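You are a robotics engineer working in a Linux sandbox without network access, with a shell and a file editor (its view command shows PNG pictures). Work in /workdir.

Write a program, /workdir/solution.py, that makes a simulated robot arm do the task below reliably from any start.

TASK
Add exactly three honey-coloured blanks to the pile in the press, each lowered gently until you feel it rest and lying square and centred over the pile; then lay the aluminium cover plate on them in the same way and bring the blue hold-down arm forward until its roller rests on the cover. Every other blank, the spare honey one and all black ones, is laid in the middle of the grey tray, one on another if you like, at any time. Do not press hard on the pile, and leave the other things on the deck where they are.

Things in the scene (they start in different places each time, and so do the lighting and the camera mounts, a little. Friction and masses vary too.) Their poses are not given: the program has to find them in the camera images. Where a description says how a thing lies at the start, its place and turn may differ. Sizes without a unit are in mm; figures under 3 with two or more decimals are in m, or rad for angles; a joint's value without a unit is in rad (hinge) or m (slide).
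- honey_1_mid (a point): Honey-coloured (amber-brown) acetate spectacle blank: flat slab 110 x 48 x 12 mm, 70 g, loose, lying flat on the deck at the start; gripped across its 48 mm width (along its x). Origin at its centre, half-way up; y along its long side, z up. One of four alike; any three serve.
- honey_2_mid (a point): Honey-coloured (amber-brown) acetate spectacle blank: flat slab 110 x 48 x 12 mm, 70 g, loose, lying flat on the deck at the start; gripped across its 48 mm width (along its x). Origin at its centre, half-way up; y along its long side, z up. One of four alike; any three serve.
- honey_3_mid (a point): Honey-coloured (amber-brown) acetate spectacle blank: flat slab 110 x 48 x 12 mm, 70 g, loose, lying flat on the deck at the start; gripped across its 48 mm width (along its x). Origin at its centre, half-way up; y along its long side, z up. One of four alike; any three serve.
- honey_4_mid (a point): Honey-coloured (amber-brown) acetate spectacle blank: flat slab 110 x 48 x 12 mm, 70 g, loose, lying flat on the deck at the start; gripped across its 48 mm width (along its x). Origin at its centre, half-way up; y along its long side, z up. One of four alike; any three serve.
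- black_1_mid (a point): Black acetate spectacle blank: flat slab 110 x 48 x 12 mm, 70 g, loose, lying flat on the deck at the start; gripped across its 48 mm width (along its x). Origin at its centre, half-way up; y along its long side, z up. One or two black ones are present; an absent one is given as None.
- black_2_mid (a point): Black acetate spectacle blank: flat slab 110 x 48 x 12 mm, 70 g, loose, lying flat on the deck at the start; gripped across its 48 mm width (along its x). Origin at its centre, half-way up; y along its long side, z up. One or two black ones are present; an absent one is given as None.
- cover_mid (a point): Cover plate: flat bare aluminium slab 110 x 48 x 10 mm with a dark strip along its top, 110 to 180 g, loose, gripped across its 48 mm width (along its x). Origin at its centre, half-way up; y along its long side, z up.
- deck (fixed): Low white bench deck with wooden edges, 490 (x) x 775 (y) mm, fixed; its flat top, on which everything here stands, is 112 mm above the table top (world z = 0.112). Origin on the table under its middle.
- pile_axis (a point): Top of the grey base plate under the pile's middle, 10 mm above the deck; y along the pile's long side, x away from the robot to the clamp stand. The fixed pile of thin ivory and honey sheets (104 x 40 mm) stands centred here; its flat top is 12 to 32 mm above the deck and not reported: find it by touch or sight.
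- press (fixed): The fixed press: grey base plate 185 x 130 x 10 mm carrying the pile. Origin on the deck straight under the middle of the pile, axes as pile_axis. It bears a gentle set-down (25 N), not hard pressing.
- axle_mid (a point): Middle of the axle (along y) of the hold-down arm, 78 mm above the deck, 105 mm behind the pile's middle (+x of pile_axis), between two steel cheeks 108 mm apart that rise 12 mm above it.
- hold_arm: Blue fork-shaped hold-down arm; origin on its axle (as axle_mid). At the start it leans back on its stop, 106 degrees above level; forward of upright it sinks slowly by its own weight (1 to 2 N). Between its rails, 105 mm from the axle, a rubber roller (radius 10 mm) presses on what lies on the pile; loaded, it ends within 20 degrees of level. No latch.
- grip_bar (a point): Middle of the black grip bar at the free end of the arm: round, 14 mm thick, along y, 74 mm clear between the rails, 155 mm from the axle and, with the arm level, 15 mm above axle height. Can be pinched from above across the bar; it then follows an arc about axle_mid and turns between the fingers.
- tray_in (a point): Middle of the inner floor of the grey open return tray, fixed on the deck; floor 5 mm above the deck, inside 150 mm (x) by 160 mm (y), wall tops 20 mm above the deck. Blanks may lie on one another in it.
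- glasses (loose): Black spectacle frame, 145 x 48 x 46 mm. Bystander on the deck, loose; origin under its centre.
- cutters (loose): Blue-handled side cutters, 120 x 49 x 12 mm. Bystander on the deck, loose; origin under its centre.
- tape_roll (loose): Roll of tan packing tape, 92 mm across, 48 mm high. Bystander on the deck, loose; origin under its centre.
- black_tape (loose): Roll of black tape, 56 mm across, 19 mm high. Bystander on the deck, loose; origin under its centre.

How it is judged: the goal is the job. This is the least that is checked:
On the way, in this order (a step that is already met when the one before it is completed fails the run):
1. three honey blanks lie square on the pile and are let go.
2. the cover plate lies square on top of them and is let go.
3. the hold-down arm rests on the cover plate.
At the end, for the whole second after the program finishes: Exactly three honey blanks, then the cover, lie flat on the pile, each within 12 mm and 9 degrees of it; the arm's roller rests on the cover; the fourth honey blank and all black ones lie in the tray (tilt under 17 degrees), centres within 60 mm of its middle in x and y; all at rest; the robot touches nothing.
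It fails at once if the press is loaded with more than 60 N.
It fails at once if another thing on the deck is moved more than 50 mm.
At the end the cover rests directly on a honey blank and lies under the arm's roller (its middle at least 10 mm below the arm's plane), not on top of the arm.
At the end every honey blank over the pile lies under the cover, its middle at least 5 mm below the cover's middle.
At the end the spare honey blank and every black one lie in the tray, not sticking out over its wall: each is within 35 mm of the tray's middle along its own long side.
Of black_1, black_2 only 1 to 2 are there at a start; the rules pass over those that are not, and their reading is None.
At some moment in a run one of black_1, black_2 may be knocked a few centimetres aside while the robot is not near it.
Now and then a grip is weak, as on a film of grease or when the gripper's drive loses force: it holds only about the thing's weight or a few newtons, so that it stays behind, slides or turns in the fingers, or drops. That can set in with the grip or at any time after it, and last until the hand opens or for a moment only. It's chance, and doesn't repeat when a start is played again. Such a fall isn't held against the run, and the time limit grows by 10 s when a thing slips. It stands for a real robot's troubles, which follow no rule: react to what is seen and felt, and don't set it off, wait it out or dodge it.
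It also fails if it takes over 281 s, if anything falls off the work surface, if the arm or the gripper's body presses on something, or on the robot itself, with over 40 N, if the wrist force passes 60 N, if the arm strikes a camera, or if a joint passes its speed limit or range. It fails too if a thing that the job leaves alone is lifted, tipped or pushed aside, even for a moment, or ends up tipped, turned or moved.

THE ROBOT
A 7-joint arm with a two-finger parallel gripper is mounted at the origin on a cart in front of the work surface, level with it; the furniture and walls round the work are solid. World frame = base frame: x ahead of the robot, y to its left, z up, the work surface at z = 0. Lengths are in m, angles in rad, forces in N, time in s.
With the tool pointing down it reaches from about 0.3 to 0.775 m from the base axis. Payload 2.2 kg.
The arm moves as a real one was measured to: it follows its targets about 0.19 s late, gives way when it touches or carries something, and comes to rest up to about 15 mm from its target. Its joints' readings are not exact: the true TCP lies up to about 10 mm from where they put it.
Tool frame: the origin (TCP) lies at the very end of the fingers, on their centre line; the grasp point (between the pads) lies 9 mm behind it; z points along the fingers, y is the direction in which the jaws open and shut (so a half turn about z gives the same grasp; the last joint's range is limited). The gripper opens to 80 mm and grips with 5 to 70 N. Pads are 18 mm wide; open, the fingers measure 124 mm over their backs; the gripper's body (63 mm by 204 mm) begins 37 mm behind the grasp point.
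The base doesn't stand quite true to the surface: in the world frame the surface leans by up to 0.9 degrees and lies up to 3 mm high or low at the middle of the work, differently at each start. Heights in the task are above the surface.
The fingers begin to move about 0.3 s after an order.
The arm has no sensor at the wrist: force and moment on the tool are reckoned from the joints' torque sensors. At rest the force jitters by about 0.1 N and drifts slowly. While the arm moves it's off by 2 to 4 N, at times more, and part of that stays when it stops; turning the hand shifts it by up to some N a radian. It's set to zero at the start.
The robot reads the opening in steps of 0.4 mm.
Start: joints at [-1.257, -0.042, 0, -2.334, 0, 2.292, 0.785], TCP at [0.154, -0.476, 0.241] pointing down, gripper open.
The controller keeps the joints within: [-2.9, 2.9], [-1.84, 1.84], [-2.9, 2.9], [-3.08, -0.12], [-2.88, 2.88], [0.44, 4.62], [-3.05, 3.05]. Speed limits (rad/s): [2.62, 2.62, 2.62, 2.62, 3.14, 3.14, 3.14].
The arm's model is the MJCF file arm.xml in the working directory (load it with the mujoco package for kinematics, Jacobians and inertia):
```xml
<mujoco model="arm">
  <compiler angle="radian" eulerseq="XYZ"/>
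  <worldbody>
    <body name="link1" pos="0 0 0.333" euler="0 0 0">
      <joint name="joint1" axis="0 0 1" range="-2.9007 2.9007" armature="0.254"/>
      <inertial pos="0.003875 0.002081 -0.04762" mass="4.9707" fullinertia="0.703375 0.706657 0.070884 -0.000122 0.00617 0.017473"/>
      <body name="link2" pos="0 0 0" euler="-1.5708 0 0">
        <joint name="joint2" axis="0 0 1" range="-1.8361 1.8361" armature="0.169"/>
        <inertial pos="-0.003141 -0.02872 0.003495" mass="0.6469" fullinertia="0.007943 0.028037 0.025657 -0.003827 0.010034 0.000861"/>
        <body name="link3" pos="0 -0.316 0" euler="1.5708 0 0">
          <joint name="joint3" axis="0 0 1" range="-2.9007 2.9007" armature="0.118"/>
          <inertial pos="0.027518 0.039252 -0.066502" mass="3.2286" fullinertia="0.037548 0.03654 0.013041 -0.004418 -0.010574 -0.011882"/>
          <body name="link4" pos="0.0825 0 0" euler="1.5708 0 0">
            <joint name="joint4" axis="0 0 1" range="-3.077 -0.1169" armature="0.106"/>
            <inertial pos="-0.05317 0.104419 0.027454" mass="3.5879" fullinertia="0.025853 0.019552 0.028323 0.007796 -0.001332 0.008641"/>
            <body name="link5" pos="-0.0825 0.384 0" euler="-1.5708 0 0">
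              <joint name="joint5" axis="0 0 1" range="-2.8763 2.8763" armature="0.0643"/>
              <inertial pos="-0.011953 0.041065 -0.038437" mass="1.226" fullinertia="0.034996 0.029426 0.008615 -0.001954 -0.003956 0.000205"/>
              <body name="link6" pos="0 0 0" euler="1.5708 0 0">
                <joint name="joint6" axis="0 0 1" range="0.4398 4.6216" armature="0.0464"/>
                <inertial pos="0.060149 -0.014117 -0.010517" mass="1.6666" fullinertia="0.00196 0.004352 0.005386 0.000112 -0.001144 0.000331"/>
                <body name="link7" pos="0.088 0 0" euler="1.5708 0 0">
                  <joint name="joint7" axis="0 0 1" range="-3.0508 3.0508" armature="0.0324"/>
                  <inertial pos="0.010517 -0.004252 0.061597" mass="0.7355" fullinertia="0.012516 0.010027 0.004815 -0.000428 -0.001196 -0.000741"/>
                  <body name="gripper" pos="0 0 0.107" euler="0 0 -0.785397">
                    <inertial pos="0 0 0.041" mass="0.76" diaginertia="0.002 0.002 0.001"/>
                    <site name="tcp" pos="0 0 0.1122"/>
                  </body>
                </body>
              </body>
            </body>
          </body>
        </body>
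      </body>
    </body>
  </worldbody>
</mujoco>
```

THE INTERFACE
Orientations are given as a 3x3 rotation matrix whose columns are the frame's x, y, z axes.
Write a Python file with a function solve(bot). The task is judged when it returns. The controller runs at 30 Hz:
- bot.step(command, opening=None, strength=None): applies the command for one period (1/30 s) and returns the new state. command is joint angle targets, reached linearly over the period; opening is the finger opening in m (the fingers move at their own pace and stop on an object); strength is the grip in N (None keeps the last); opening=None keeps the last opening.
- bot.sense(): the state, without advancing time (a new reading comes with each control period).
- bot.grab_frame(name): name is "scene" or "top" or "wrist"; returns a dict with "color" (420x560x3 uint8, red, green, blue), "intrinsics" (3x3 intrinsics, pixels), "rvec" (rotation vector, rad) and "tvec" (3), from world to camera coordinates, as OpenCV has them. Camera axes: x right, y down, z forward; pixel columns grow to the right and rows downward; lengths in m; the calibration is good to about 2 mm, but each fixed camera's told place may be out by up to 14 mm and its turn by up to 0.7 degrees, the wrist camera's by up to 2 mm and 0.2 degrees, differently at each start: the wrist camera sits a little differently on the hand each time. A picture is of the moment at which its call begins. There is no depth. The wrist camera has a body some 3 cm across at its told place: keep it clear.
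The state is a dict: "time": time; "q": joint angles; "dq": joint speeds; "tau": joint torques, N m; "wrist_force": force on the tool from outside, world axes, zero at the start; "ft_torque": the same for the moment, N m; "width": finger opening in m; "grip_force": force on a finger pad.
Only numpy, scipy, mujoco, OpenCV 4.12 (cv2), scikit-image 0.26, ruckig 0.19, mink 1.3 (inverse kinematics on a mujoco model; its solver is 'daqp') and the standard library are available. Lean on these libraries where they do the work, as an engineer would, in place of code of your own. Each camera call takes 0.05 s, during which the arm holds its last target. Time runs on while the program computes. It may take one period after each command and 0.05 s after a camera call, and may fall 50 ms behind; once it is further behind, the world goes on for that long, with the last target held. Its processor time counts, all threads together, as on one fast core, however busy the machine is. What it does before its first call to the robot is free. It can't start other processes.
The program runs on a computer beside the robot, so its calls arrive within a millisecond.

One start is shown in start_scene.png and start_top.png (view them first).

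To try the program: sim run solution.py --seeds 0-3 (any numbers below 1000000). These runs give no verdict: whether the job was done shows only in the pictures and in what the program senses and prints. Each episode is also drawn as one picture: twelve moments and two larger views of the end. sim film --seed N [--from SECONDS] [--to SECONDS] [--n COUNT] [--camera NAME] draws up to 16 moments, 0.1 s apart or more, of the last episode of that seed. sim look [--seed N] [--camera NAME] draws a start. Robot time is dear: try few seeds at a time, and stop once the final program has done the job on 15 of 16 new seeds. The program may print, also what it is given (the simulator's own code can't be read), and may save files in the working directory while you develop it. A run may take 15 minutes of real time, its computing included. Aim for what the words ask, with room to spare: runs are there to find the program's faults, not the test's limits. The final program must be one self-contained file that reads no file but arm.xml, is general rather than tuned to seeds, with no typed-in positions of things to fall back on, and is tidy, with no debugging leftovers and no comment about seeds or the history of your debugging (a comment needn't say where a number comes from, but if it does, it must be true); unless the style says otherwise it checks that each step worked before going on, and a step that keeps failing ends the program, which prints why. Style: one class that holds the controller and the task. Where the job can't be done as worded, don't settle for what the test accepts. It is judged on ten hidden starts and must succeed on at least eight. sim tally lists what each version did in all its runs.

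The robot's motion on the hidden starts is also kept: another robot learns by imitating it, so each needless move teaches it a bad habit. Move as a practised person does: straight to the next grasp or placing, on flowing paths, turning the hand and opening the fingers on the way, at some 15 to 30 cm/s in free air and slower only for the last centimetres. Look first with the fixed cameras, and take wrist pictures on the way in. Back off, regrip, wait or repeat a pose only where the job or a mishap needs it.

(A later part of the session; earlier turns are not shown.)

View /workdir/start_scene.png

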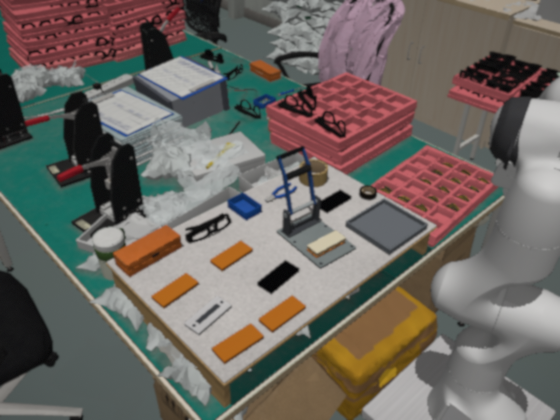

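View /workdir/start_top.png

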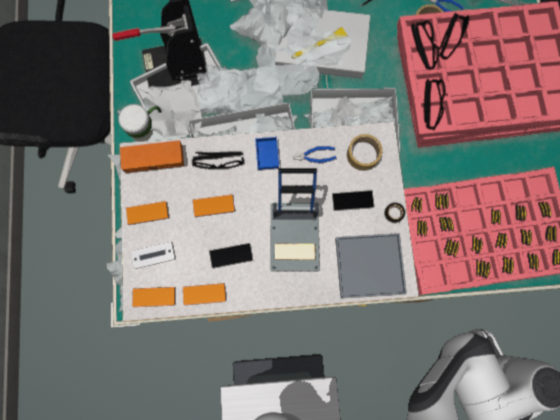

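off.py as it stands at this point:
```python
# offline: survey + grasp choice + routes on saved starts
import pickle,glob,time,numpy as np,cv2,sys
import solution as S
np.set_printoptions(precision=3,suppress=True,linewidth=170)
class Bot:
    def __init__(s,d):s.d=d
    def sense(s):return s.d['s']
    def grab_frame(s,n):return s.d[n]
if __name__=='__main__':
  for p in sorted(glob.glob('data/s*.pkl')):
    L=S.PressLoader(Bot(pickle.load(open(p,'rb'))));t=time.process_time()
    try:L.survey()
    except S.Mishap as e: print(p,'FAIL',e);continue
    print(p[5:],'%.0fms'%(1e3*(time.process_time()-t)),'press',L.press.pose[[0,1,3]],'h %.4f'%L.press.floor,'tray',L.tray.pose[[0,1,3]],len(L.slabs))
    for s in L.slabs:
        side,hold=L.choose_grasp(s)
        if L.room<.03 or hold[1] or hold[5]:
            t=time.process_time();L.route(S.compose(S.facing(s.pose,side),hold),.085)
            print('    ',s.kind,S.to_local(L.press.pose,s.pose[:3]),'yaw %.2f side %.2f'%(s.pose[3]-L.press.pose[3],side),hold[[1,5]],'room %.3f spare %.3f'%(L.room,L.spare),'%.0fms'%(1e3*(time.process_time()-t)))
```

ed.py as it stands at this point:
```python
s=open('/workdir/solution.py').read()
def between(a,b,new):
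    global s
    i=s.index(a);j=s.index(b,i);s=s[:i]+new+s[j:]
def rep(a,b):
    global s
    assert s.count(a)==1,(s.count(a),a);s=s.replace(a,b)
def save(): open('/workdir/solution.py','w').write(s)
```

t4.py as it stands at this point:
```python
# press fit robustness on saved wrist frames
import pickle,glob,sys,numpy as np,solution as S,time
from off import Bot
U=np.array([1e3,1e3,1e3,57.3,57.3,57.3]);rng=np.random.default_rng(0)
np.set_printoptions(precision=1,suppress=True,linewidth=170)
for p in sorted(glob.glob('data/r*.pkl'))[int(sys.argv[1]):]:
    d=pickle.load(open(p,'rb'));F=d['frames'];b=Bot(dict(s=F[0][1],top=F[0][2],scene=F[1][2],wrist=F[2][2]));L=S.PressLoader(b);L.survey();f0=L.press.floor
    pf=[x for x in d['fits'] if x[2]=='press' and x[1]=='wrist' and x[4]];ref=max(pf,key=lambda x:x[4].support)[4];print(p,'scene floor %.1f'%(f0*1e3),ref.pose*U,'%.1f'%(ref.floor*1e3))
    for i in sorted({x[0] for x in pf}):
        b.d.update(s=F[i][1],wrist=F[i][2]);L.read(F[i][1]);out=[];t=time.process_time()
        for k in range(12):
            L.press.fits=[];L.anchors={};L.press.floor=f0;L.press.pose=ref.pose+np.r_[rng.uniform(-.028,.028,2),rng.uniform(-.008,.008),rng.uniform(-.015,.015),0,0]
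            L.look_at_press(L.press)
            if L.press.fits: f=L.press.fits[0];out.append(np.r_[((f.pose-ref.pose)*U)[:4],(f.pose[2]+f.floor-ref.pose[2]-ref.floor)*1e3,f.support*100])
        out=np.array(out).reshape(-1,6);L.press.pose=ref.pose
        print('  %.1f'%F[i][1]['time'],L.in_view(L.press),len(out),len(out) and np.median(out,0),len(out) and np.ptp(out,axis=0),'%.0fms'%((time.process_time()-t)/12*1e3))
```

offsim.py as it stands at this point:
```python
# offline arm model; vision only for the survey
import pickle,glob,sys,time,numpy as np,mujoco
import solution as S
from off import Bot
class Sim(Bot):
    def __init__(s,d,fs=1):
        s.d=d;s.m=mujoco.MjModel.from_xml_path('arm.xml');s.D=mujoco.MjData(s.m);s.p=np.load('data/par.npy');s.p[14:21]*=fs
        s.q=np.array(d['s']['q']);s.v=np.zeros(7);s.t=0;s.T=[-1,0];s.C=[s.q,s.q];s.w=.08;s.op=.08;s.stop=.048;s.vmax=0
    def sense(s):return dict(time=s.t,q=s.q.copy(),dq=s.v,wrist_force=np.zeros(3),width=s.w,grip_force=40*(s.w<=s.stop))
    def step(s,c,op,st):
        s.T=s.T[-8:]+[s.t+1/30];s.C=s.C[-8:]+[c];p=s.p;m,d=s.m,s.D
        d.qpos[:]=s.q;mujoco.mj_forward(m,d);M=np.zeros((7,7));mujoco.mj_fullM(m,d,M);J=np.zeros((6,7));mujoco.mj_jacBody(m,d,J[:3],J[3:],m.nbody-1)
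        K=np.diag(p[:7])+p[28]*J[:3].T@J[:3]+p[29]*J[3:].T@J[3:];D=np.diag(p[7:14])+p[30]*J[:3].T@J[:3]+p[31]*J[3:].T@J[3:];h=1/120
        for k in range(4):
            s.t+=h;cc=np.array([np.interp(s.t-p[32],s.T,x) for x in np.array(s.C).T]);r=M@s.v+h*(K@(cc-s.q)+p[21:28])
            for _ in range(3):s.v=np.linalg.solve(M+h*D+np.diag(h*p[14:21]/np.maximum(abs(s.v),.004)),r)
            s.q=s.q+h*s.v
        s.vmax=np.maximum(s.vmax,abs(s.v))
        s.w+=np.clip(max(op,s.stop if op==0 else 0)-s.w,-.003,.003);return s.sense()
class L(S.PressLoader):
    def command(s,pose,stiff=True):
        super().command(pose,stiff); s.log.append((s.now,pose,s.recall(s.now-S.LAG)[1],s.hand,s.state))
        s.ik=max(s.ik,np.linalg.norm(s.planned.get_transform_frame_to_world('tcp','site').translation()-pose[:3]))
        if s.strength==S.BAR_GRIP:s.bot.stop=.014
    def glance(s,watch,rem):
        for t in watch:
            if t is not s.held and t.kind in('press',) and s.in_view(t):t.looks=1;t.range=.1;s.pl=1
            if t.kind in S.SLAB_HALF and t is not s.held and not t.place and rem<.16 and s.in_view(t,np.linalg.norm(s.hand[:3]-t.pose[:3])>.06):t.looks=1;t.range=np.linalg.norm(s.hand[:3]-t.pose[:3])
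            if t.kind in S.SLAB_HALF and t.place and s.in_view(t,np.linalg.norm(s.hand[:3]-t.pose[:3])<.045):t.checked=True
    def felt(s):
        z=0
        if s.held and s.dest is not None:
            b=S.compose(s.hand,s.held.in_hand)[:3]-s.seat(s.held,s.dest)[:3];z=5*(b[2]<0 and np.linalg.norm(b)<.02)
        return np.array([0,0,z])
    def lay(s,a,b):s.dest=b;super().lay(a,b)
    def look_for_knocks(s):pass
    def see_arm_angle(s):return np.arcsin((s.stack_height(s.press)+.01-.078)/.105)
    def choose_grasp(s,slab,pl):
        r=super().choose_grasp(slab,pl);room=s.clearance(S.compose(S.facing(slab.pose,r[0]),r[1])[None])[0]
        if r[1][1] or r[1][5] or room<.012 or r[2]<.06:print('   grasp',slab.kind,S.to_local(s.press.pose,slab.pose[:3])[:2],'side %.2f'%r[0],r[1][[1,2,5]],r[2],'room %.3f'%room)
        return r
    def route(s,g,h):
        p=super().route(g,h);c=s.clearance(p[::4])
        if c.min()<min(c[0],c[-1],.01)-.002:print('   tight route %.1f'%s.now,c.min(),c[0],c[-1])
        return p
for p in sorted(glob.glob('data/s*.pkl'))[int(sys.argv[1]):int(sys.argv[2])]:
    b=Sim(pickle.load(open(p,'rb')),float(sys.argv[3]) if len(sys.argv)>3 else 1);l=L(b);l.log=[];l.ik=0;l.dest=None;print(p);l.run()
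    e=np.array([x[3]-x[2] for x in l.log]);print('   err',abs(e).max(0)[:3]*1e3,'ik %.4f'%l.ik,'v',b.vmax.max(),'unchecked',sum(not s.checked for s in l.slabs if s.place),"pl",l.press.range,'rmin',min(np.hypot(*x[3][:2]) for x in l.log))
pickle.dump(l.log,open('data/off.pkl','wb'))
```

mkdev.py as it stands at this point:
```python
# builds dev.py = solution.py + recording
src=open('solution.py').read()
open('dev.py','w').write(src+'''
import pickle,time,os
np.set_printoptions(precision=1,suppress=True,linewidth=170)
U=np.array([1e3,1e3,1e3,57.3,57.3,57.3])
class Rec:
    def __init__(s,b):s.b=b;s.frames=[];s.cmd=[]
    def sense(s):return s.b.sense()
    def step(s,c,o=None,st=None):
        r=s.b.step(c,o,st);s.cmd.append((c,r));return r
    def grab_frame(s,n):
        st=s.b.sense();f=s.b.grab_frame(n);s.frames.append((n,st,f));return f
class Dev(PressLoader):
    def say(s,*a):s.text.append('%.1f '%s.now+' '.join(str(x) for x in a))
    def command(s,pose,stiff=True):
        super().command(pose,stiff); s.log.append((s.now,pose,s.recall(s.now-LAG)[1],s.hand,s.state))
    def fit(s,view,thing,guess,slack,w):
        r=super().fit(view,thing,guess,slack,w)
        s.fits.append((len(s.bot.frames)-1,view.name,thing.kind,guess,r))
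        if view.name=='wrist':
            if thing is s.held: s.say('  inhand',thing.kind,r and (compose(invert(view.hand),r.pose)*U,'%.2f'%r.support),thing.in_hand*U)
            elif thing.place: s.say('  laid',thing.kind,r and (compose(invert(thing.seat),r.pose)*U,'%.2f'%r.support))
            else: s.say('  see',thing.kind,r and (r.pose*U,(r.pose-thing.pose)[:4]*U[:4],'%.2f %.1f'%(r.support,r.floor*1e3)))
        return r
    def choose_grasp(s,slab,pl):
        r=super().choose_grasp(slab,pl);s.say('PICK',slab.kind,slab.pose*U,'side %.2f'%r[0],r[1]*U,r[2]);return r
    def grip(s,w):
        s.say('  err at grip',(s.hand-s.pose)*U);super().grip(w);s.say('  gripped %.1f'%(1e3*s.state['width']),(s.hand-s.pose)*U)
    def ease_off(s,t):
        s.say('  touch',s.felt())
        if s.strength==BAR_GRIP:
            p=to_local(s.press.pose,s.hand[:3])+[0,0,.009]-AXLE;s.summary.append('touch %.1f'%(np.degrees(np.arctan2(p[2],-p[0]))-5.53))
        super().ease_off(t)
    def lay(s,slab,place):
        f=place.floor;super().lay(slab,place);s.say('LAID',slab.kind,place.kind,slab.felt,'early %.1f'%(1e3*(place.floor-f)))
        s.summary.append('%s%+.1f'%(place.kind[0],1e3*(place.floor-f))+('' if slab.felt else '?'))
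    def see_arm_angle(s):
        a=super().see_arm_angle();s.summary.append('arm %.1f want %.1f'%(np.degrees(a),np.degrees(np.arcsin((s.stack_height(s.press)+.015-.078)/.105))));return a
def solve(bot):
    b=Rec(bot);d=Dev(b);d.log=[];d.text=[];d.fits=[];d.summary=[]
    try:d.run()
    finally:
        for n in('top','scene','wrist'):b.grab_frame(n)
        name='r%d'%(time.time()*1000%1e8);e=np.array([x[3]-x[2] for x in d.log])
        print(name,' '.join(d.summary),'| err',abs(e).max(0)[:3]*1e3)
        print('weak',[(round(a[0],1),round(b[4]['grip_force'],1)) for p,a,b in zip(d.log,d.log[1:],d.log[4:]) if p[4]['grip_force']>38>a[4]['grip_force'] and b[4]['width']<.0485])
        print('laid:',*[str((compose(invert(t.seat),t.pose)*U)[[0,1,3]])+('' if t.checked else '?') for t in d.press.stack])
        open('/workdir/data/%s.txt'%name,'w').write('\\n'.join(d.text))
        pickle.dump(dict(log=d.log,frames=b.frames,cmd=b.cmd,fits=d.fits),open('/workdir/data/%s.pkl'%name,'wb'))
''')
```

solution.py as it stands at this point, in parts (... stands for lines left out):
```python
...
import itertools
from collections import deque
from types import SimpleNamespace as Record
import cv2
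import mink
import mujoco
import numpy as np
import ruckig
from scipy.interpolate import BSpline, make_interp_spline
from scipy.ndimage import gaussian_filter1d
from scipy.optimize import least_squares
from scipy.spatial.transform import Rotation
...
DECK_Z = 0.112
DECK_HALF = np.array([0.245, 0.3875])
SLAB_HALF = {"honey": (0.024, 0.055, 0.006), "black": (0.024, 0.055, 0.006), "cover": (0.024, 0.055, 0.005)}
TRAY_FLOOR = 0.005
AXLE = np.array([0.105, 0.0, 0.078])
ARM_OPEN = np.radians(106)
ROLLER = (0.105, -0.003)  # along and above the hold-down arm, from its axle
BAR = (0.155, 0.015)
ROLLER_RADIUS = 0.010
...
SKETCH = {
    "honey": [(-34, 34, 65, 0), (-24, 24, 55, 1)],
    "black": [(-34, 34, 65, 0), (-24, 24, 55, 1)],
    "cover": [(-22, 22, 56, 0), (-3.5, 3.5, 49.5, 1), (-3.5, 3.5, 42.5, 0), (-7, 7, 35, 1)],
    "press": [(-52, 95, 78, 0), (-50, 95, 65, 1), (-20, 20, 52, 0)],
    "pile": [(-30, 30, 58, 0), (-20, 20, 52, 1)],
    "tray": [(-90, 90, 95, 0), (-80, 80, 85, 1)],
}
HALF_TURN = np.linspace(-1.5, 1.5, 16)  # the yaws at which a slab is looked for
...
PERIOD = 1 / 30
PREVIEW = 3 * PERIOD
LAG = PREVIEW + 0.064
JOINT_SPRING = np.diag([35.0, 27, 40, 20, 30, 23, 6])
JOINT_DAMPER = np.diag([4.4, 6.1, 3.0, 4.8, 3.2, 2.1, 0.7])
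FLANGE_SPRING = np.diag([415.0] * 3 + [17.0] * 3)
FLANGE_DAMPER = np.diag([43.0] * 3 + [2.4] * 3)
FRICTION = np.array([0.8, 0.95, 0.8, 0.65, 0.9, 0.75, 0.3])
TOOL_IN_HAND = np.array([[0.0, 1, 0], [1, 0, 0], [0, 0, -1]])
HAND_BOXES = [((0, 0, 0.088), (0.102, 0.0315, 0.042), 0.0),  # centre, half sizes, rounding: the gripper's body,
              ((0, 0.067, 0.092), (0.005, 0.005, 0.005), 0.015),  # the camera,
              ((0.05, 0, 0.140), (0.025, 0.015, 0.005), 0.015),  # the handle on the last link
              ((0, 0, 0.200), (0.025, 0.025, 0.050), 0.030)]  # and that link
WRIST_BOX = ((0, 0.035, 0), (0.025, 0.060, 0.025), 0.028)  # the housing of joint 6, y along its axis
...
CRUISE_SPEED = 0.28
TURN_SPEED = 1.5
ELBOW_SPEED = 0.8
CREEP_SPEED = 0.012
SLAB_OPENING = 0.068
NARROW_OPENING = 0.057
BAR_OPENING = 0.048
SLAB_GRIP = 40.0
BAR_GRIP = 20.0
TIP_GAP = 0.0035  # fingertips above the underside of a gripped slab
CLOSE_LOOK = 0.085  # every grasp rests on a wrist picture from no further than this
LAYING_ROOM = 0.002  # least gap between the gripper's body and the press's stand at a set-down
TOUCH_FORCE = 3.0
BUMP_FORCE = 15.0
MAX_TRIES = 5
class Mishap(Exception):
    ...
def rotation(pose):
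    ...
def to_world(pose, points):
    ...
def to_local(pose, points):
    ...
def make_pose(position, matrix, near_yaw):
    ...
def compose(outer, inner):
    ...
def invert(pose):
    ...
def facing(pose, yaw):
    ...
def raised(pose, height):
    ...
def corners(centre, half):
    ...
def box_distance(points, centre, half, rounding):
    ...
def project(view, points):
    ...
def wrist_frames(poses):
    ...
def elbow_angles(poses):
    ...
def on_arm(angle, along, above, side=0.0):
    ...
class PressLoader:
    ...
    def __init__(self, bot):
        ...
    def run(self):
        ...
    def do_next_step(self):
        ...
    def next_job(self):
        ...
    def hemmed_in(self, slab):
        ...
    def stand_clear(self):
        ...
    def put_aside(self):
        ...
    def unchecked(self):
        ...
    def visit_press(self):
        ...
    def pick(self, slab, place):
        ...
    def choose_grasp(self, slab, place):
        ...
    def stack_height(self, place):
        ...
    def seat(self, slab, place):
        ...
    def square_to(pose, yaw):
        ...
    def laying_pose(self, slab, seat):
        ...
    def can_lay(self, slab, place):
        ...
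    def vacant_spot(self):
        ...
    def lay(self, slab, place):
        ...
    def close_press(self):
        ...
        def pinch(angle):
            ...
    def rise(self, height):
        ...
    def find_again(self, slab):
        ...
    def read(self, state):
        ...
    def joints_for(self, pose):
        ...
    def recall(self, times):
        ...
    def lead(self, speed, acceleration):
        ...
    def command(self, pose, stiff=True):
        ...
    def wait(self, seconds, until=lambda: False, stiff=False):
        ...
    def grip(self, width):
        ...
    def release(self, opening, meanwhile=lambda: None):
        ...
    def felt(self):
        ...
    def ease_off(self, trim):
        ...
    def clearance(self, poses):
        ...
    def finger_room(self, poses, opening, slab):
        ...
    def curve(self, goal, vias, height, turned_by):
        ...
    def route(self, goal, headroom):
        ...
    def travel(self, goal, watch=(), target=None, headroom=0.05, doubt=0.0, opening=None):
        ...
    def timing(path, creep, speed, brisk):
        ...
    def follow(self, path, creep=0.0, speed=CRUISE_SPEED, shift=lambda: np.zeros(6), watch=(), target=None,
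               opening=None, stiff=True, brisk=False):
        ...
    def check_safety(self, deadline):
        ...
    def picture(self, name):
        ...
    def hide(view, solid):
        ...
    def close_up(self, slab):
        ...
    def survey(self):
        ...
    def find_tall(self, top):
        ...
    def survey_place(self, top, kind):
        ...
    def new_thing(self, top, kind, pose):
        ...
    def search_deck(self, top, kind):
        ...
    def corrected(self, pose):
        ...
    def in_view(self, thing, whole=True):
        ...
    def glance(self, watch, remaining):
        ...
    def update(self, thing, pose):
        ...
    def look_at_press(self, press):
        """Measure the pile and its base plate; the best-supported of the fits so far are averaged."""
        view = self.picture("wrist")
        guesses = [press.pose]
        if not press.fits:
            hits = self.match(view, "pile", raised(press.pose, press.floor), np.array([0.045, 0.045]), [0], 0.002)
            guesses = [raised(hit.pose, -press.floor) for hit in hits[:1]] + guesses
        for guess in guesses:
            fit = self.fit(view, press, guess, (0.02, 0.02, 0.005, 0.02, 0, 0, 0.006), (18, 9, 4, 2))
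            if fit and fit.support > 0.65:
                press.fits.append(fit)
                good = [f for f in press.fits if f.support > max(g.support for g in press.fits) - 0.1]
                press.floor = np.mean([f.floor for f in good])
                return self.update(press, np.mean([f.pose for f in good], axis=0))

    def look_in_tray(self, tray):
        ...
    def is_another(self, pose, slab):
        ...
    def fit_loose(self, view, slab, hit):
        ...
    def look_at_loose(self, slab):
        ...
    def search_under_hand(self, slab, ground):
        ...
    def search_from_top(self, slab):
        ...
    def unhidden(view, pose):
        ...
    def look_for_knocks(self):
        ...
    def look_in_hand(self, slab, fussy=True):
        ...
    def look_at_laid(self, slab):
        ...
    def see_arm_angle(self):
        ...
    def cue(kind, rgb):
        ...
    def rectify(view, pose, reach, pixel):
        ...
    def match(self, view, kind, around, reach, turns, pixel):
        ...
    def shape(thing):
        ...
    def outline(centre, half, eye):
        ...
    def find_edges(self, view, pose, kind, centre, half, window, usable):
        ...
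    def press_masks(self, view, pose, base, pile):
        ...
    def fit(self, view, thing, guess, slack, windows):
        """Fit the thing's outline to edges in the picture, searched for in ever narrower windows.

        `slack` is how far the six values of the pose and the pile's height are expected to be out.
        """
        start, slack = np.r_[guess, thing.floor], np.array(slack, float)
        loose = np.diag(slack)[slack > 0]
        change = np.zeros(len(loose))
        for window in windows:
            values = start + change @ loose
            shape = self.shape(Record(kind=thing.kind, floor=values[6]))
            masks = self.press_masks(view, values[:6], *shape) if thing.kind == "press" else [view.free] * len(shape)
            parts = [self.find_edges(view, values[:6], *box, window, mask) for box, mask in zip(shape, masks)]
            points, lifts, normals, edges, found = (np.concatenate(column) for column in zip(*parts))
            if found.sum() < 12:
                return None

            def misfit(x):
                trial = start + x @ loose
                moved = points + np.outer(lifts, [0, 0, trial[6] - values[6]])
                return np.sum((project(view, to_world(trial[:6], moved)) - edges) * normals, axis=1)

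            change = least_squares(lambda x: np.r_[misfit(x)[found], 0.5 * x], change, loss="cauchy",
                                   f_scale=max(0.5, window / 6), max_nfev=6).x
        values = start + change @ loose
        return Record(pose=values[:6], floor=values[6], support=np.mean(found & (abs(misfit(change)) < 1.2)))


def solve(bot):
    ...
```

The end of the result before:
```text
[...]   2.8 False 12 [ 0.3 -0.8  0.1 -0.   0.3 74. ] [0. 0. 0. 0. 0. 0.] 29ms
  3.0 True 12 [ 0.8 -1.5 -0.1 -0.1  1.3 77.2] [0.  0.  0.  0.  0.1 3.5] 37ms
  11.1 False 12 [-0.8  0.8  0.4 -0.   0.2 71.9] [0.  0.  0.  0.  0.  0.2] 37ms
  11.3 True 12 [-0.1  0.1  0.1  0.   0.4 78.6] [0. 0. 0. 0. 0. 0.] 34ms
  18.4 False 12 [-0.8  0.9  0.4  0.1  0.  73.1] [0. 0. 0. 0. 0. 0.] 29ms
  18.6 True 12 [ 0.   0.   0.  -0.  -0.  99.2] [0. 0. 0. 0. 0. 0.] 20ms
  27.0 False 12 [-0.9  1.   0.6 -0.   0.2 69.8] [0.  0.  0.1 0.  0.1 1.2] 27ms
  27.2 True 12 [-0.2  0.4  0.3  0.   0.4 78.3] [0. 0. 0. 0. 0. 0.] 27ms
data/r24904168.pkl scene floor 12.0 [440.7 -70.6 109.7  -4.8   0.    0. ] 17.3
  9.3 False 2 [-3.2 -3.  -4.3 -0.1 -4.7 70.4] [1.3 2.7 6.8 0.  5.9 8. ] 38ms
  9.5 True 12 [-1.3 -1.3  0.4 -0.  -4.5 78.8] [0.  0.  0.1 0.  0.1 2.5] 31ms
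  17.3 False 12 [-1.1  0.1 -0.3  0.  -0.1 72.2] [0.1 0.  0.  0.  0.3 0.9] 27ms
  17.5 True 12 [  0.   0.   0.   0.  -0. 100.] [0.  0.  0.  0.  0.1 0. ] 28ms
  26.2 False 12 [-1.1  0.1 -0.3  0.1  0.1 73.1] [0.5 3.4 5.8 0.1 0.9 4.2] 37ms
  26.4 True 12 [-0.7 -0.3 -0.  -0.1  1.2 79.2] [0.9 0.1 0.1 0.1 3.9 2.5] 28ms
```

```bash
cd /workdir; cat > t5.py <<'E'
import pickle,numpy as np,solution as S,cv2
from off import Bot
ims=[]
for r,t in(('r24687769',17.7),('r24885807',9.2),('r24891809',17.6),('r24891809',26.2),('r24904168',9.5),('r24898308',3.0)):
    d=pickle.load(open('data/%s.pkl'%r,'rb'));F=d['frames'];b=Bot(dict(s=F[0][1],top=F[0][2],scene=F[1][2],wrist=F[2][2]));L=S.PressLoader(b);L.survey()
    ref=max([x for x in d['fits'] if x[2]=='press' and x[1]=='wrist' and x[4]],key=lambda x:x[4].support)[4]
    _,st,f=min(F,key=lambda x:abs(x[1]['time']-t));b.d.update(s=st,wrist=f);L.read(st);v=L.picture('wrist');L.press.floor=ref.floor
    sh=L.shape(L.press);im=cv2.resize((255*(v.color/255.)**.7).astype(np.uint8),None,fx=2,fy=2,interpolation=cv2.INTER_CUBIC)
    for box,m in zip(sh,L.press_masks(v,ref.pose,*sh)):
        p,_,n,e,fo=L.find_edges(v,ref.pose,*box,9,m)
        for a in S.project(v,S.to_world(ref.pose,p)):cv2.circle(im,tuple(np.round(2*a+.5).astype(int)),1,(0,255,0),-1)
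        for a,k in zip(e,fo):cv2.circle(im,tuple(np.round(2*a+.5).astype(int)),1,(255,0,0) if k else (0,0,255),-1)
    c=S.project(v,S.to_world(ref.pose,[(.02,0,.01)]))[0]*2;ims.append(cv2.getRectSubPix(im,(640,620),tuple(c)))
cv2.imwrite('pics/a.png',np.vstack([np.hstack(ims[:3]),np.hstack(ims[3:])])[:,:,::-1])
E
python t5.py
```

View /workdir/pics/a.png

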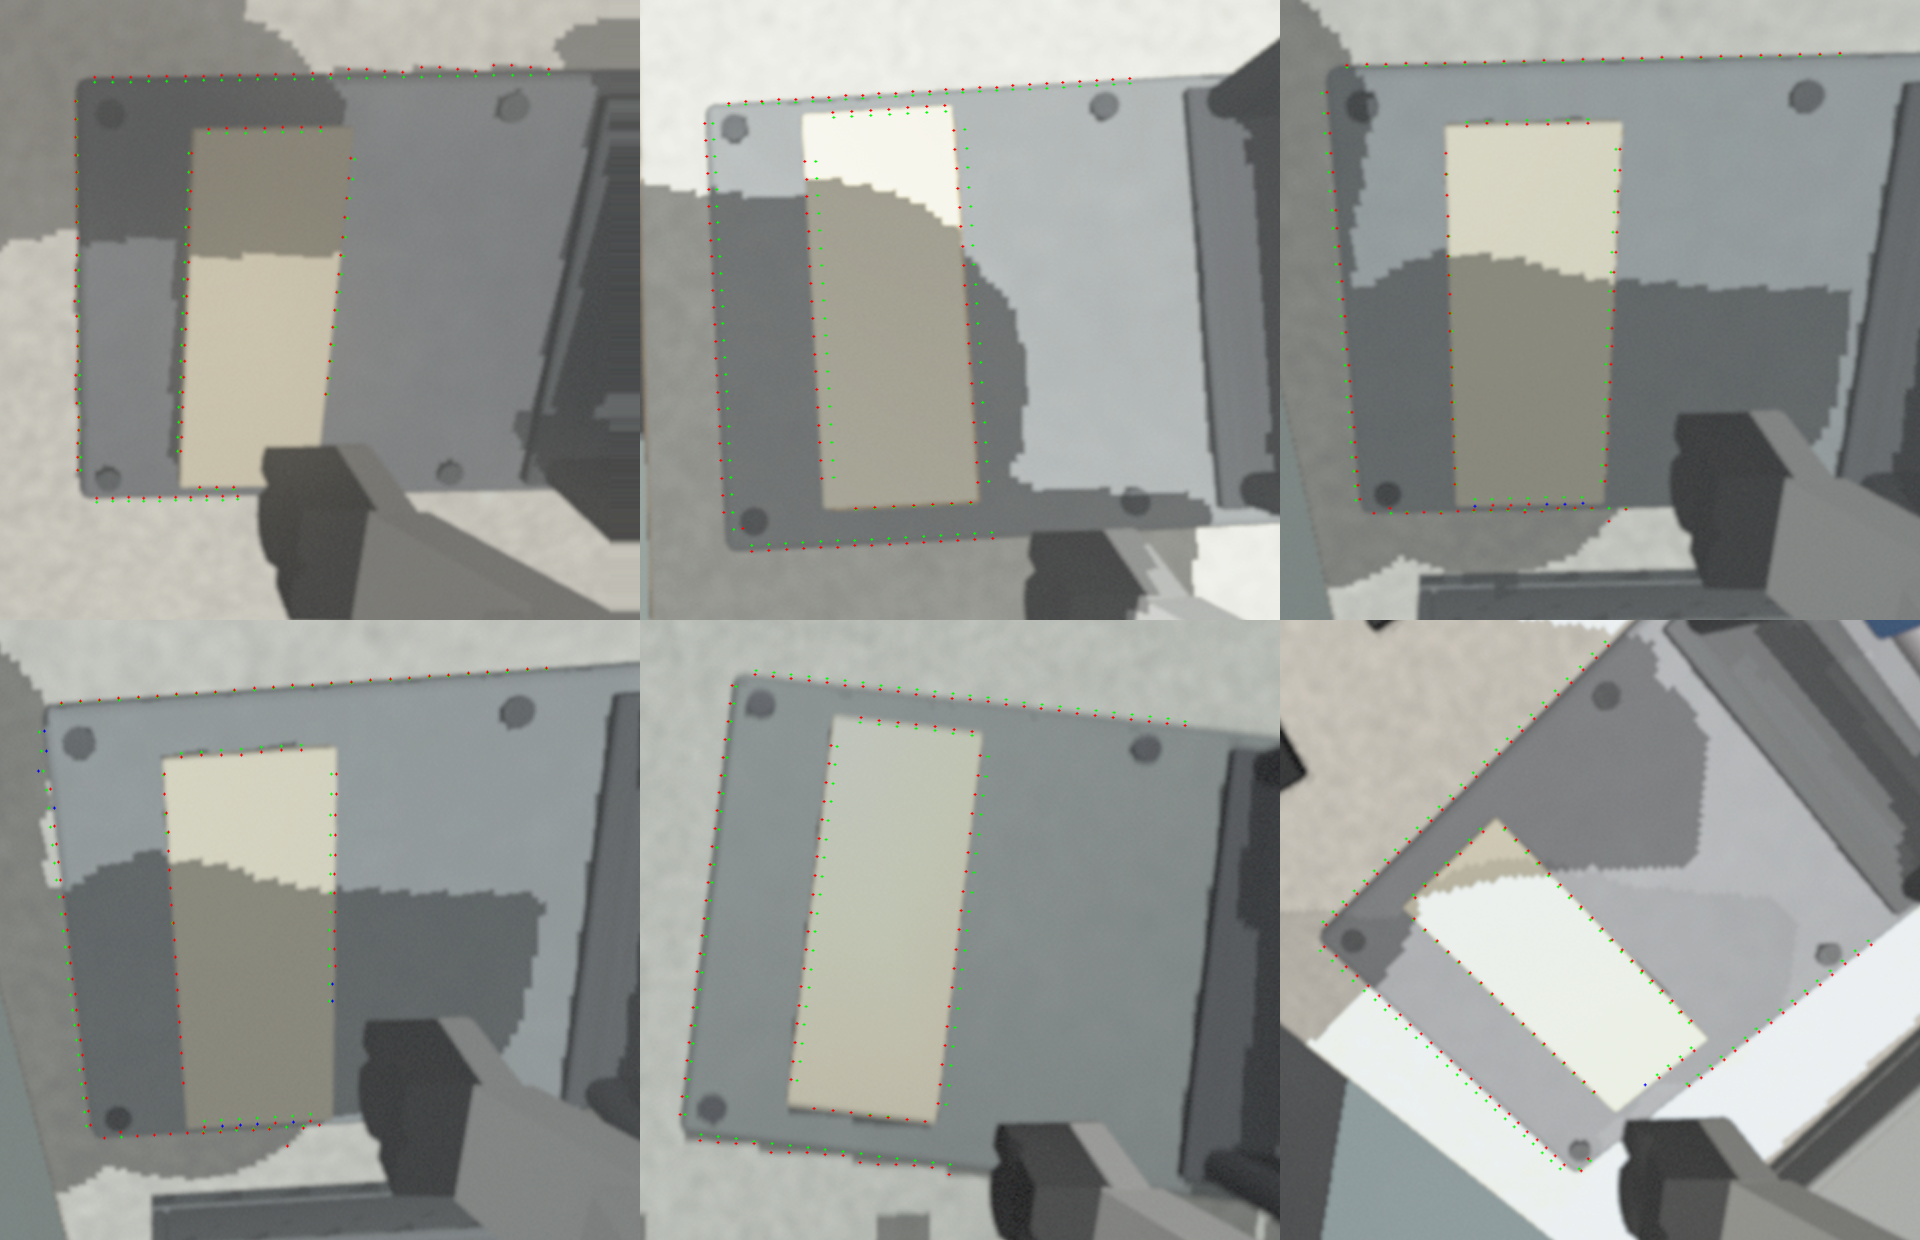

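```bash
cd /workdir; cat > t6.py <<'E'
import pickle,glob,numpy as np,solution as S
from off import Bot
from scipy.optimize import least_squares
np.set_printoptions(precision=1,suppress=True,linewidth=170)
for p in sorted(glob.glob('data/r*.pkl')):
    d=pickle.load(open(p,'rb'));F=d['frames'];b=Bot(dict(s=F[0][1],top=F[0][2],scene=F[1][2],wrist=F[2][2]));L=S.PressLoader(b);L.survey()
    pf=[x for x in d['fits'] if x[2]=='press' and x[1]=='wrist' and x[4]];ref=max(pf,key=lambda x:x[4].support)[4];L.press.floor=ref.floor;print(p)
    for i in sorted({x[0] for x in pf}):
        b.d.update(s=F[i][1],wrist=F[i][2]);L.read(F[i][1]);v=L.picture('wrist');L.press.floor=ref.floor
        f=L.fit(v,L.press,ref.pose,(.02,.02,.005,.02,0,0,.006),(9,4,2));L.press.floor=f.floor;sh=L.shape(L.press);o=[]
        for box,m in zip(sh,L.press_masks(v,f.pose,*sh)):
            P,_,n,e,fo=L.find_edges(v,f.pose,*box,5,m);r=np.sum((e-S.project(v,S.to_world(f.pose,P)))*n,1);q=(P-box[1])/box[2]
            for ax,sg in((0,-1),(0,1),(1,-1),(1,1)):
                k=fo&(abs(q[:,ax]-sg)<1e-6);o.append(np.median(r[k]) if k.sum()>3 else np.nan)
        print('  ',S.to_local(f.pose,v.eye)*1e3,np.array(o),'%.2f z %.1f top %.1f'%(f.support,f.pose[2]*1e3,(f.pose[2]+f.floor)*1e3))
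E
python t6.py
```

```text
data/r24687769.pkl
   [-79.2  29.6 202.7] [-0.   nan -0.1  0.  -3.5 -0.1  0.3  4.4] 0.78 z 112.8 top 134.1
   [-54.   81.1 201. ] [ 0.2  nan -0.1  0.1 -2.3 -0.   nan -0.2] 0.72 z 114.3 top 135.1
   [-29.  138.7 200.9] [-0.3  nan  0.1  0.7  0.4 -0.   nan -0.8] 0.92 z 113.9 top 135.4
data/r24885807.pkl
   [-12.4 -77.9 216.9] [-2.2  nan -0.   0.2  0.3 -0.1  1.1  nan] 0.75 z 104.9 top 133.8
   [-19.7 -15.4 218.5] [-1.6  nan  3.8  0.1  0.3 -0.   0.1  0.1] 0.69 z 102.0 top 134.8
   [-32.3  39.8 179. ] [-0.3  nan  1.5  0.1  0.8 -0.1  2.6  4.4] 0.82 z 107.3 top 130.8
   [-28.1  96.8 185.5] [ 0.1  nan  5.7 -0.2 -0.  -0.   nan  0.6] 0.94 z 101.4 top 132.6
data/r24891809.pkl
   [-21.3 -30.4 210.2] [-0.1  nan -0.   0.   1.4 -0.   0.6  nan] 0.80 z 112.8 top 132.2
   [-26.1  29.2 207.2] [-0.9  nan  0.   0.1  0.5 -0.2  0.3  2.8] 0.94 z 113.7 top 135.6
   [-16.7  28.9 182.6] [-2.   nan  0.   nan  0.3  0.1 -0.1  4. ] 0.70 z 114.1 top 136.6
   [-16.2  85.4 189.6] [-0.1  nan  6.3  0.   0.1  0.1  nan -3.3] 0.71 z 108.1 top 139.0
   [-19.8  35.8 183.1] [-0.1  nan  0.   0.   2.3 -0.1  3.5  4.5] 0.74 z 114.3 top 133.1
   [-22.1  91.6 184.9] [-0.2  nan  0.2  0.1  1.8 -0.1  nan -2.8] 0.66 z 114.0 top 135.1
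data/r24898308.pkl
   [ 22.3  28.4 232.2] [-2.1  nan  0.1 -0.   0.2  0.1 -0.4  2.2] 0.74 z 109.6 top 124.1
   [ 24.3  95.2 232.8] [-1.9  nan  0.2 -0.   0.2  0.  -1.3  0.9] 0.78 z 109.4 top 125.1
   [-11.2  31.  182.9] [-2.3  nan  0.1 -0.1  0.4  0.2 -0.3  3.2] 0.72 z 109.9 top 123.9
   [ -7.2  88.6 183.8] [-1.8  nan  0.2 -0.1  0.5  0.1 -0.1  0.9] 0.79 z 109.6 top 124.1
   [-22.5  34.3 183.9] [-1.7  nan  0.1 -0.   0.4  0.1 -0.1  3. ] 0.73 z 109.9 top 123.8
   [-21.1  92.4 184.3] [-1.1  nan  0.1 -0.   0.9 -0.   0.1  0.9] 0.99 z 109.5 top 123.7
   [-19.7  25.9 184.5] [-2.   nan  0.1 -0.1  0.4  0.2 -0.1  3. ] 0.70 z 110.2 top 123.9
   [-18.9  83.2 185.4] [-1.5  nan  0.1 -0.   0.8  0.   0.   0.9] 0.78 z 109.8 top 124.2
data/r24904168.pkl
   [-16.2 -68.1 211.8] [-1.8  nan  4.   0.   0.2 -0.1 -0.2  5.5] 0.64 z 108.4 top 125.1
   [-27.1  -1.7 207.7] [-0.1  nan  0.3 -0.   1.3  0.1 -0.   nan] 0.81 z 110.0 top 122.5
   [-22.   28.6 182.2] [-1.5  nan  0.2 -0.3  0.4  0.1  0.1  4.5] 0.73 z 109.3 top 126.9
   [-31.8  83.2 182.6] [-0.4  nan  0.2 -0.3  0.2 -0.2  1.4  1.2] 1.00 z 109.7 top 127.0
   [-19.   35.  182.7] [-1.7  nan  0.2 -0.3  0.4  0.1  0.   4.6] 0.73 z 109.4 top 127.2
   [-17.1  89.9 183.8] [-1.8  nan  0.2 -0.3  0.3  0.1  0.2  0.4] 0.79 z 109.6 top 128.2
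```

```bash
cd /workdir; python - <<'E'
from ed import *
rep("        change = np.zeros(len(loose))\n","        change = np.zeros(len(loose))\n        tolerance = 2.8 if thing.kind == \"press\" else 1.2  # pixels; the pile's sheets are a little staggered\n")
rep("f_scale=max(0.5, window / 6)","f_scale=max(0.45 * tolerance, window / 6)")
rep("abs(misfit(change)) < 1.2","abs(misfit(change)) < tolerance")
rep("if fit and fit.support > 0.65:\n                press.fits","if fit and fit.support > 0.7:\n                press.fits")
save()
s=open('offsim.py').read()
s=s.replace("t.looks=1;t.range=.1;s.pl=1","t.looks=1;t.range=.1;t.fits=[1]").replace("    def look_for_knocks(s):pass","    def look_for_knocks(s):pass\n    def look_at_laid(s,t):t.checked=True")
s=s.replace("+.01-.078","+.013-.078").replace("        if s.strength==S.BAR_GRIP:s.bot.stop=.014","        s.bot.stop=.013 if s.strength==S.BAR_GRIP else .048")
open('offsim.py','w').write(s)
s=open('mkdev.py').read().replace("+.015-.078","+.013-.078").replace("+[0,0,.009]-AXLE;s.summary.append('touch %.1f'%(np.degrees(np.arctan2(p[2],-p[0]))-5.53))","+[0,0,.008]-AXLE;s.summary.append('touch %.1f/%.1f w%.1f'%(np.degrees(np.arctan2(p[2],-p[0]))-5.53,np.degrees(np.arcsin((s.stack_height(s.press)+.013-.078)/.105)),s.state['width']*1e3))")
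s=s.replace("for t in d.press.stack]","for t in d.press.stack+d.tray.stack]").replace("elif thing.place:","elif thing.place and thing.kind!='press':")
open('mkdev.py','w').write(s)
E
python t4.py 0 | grep -v False; export OMP_NUM_THREADS=1; (python offsim.py 0 4 0.8 >o1 2>&1 & python offsim.py 4 8 1.2 >o2 2>&1 & python offsim.py 8 12 >o3 2>&1; wait); cat o1 o2 o3
```

```text
data/r24687769.pkl scene floor 16.9 [542.7 -29.3 114.1   5.2   0.    0. ] 21.9
  17.7 True 12 [ -0.4   1.5   0.6   0.1  -1.2 100. ] [0. 0. 0. 0. 0. 0.] 21ms
data/r24885807.pkl scene floor 24.2 [416.8 -89.2 101.2   0.9   0.    0. ] 31.5
  9.2 True 12 [-2.2 -0.6  4.2  0.1 -3.3 94. ] [0.  0.  0.  0.  0.1 0. ] 18ms
  18.6 True 12 [ 0.   0.1  0.5  0.1 -0.1 95.7] [0.1 0.3 1.5 0.  0.2 1.1] 27ms
data/r24891809.pkl scene floor 17.8 [419.5 -94.3 113.8  -5.5   0.    0. ] 20.3
  9.5 True 12 [-0.2  0.1 -0.2 -0.   1.4 96.6] [0. 0. 0. 0. 0. 0.] 20ms
  17.6 True 12 [ 0.  -0.2 -4.9  0.   4.6 91.3] [0.5 0.3 4.2 0.1 2.3 9.7] 31ms
  26.2 True 12 [ 0.6 -0.  -1.   0.2  2.8 95.2] [ 0.4  0.5  4.5  0.2  1.2 10.9] 31ms
data/r24898308.pkl scene floor 12.0 [430.4   7.5 109.5  -2.7   0.    0. ] 14.2
  3.0 True 12 [  0.9  -1.7  -1.   -0.2   1.  100. ] [0. 0. 0. 0. 0. 0.] 22ms
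  11.3 True 12 [  0.1  -0.1  -0.6   0.1   0.1 100. ] [0. 0. 0. 0. 0. 0.] 20ms
  18.6 True 12 [  0.1  -0.1  -0.2   0.   -0.1 100. ] [0. 0. 0. 0. 0. 0.] 25ms
  27.2 True 12 [ -0.    0.3  -0.    0.    0.1 100. ] [0. 0. 0. 0. 0. 0.] 28ms
data/r24904168.pkl scene floor 12.1 [440.7 -70.6 109.7  -4.8   0.    0. ] 17.3
  9.5 True 12 [-1.5 -1.2  0.3 -0.  -4.1 94.1] [0.  0.  0.  0.  0.1 0. ] 29ms
  17.5 True 12 [ -0.   -0.   -0.1   0.    0.6 100. ] [0. 0. 0. 0. 0. 0.] 26ms
  26.4 True 12 [-0.5 -0.4 -0.5 -0.1  0.8 98.3] [0.  0.  0.  0.  0.2 0. ] 29ms
data/s23524480.pkl
Done after 64 s.
   err [1.903 2.623 3.636] ik 0.0000 v 0.885255325007551 unchecked 0 pl 0.1 rmin 0.3640712125434659
data/s23524682.pkl
   grasp honey [ 0.106 -0.147] side 0.11 [ 0.    -0.002  0.125] 0.068 room 0.014
Done after 60 s.
   err [1.926 2.558 3.663] ik 0.0000 v 0.7874316798722456 unchecked 0 pl 0.1 rmin 0.39200817975658653
data/s23526049.pkl
Done after 54 s.
   err [2.108 2.829 3.503] ik 0.0000 v 1.0796536405872845 unchecked 0 pl 0.1 rmin 0.3525460183126303
data/s23526082.pkl
   grasp honey [ 0.203 -0.106] side -0.25 [-0.012 -0.003  0.   ] 0.068 room 0.011
Done after 62 s.
   err [1.91  2.542 3.494] ik 0.0000 v 0.8375250917482792 unchecked 0 pl 0.1 rmin 0.3700879811641937
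data/s23531679.pkl
Done after 62 s.
   err [3.322 2.697 3.323] ik 0.0000 v 0.8247571326370766 unchecked 0 pl 0.1 rmin 0.3704968754538227
data/s23532764.pkl
   grasp cover [ 0.207 -0.124] side 0.37 [0.024 0.002 0.5  ] 0.068 room 0.016
29.0 s: the hand could not line up with its goal.
   grasp cover [ 0.209 -0.126] side 0.30 [0.024 0.002 0.5  ] 0.068 room 0.018
Done after 71 s.
   err [2.812 3.25  3.119] ik 0.0000 v 1.4379232916826752 unchecked 0 pl 0.1 rmin 0.3271554442059332
data/s23533337.pkl
Done after 62 s.
   err [2.994 2.309 3.088] ik 0.0000 v 0.8022499491319924 unchecked 0 pl 0.1 rmin 0.3870731383553287
data/s23535345.pkl
Done after 52 s.
   err [2.946 2.617 2.998] ik 0.0000 v 0.9312846989719978 unchecked 0 pl 0.1 rmin 0.3573244346696814
data/s23539888.pkl
Done after 50 s.
   err [2.082 1.911 2.746] ik 0.0000 v 0.9102845899529809 unchecked 0 pl 0.1 rmin 0.4016298778667348
data/s23540046.pkl
Done after 53 s.
   err [2.785 2.427 2.741] ik 0.0000 v 0.8071337813312293 unchecked 0 pl 0.1 rmin 0.386881203519063
data/s23540172.pkl
Done after 60 s.
   err [1.975 1.88  2.748] ik 0.0000 v 0.7972803106144088 unchecked 0 pl 0.1 rmin 0.413735524540989
data/s23542683.pkl
   grasp black [ 0.156 -0.215] side -0.15 [ 0.024 -0.001  0.   ] 0.068 room 0.012
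Done after 57 s.
   err [1.414 1.94  2.741] ik 0.0000 v 0.9870763355382947 unchecked 0 pl 0.1 rmin 0.38761250130523905
```

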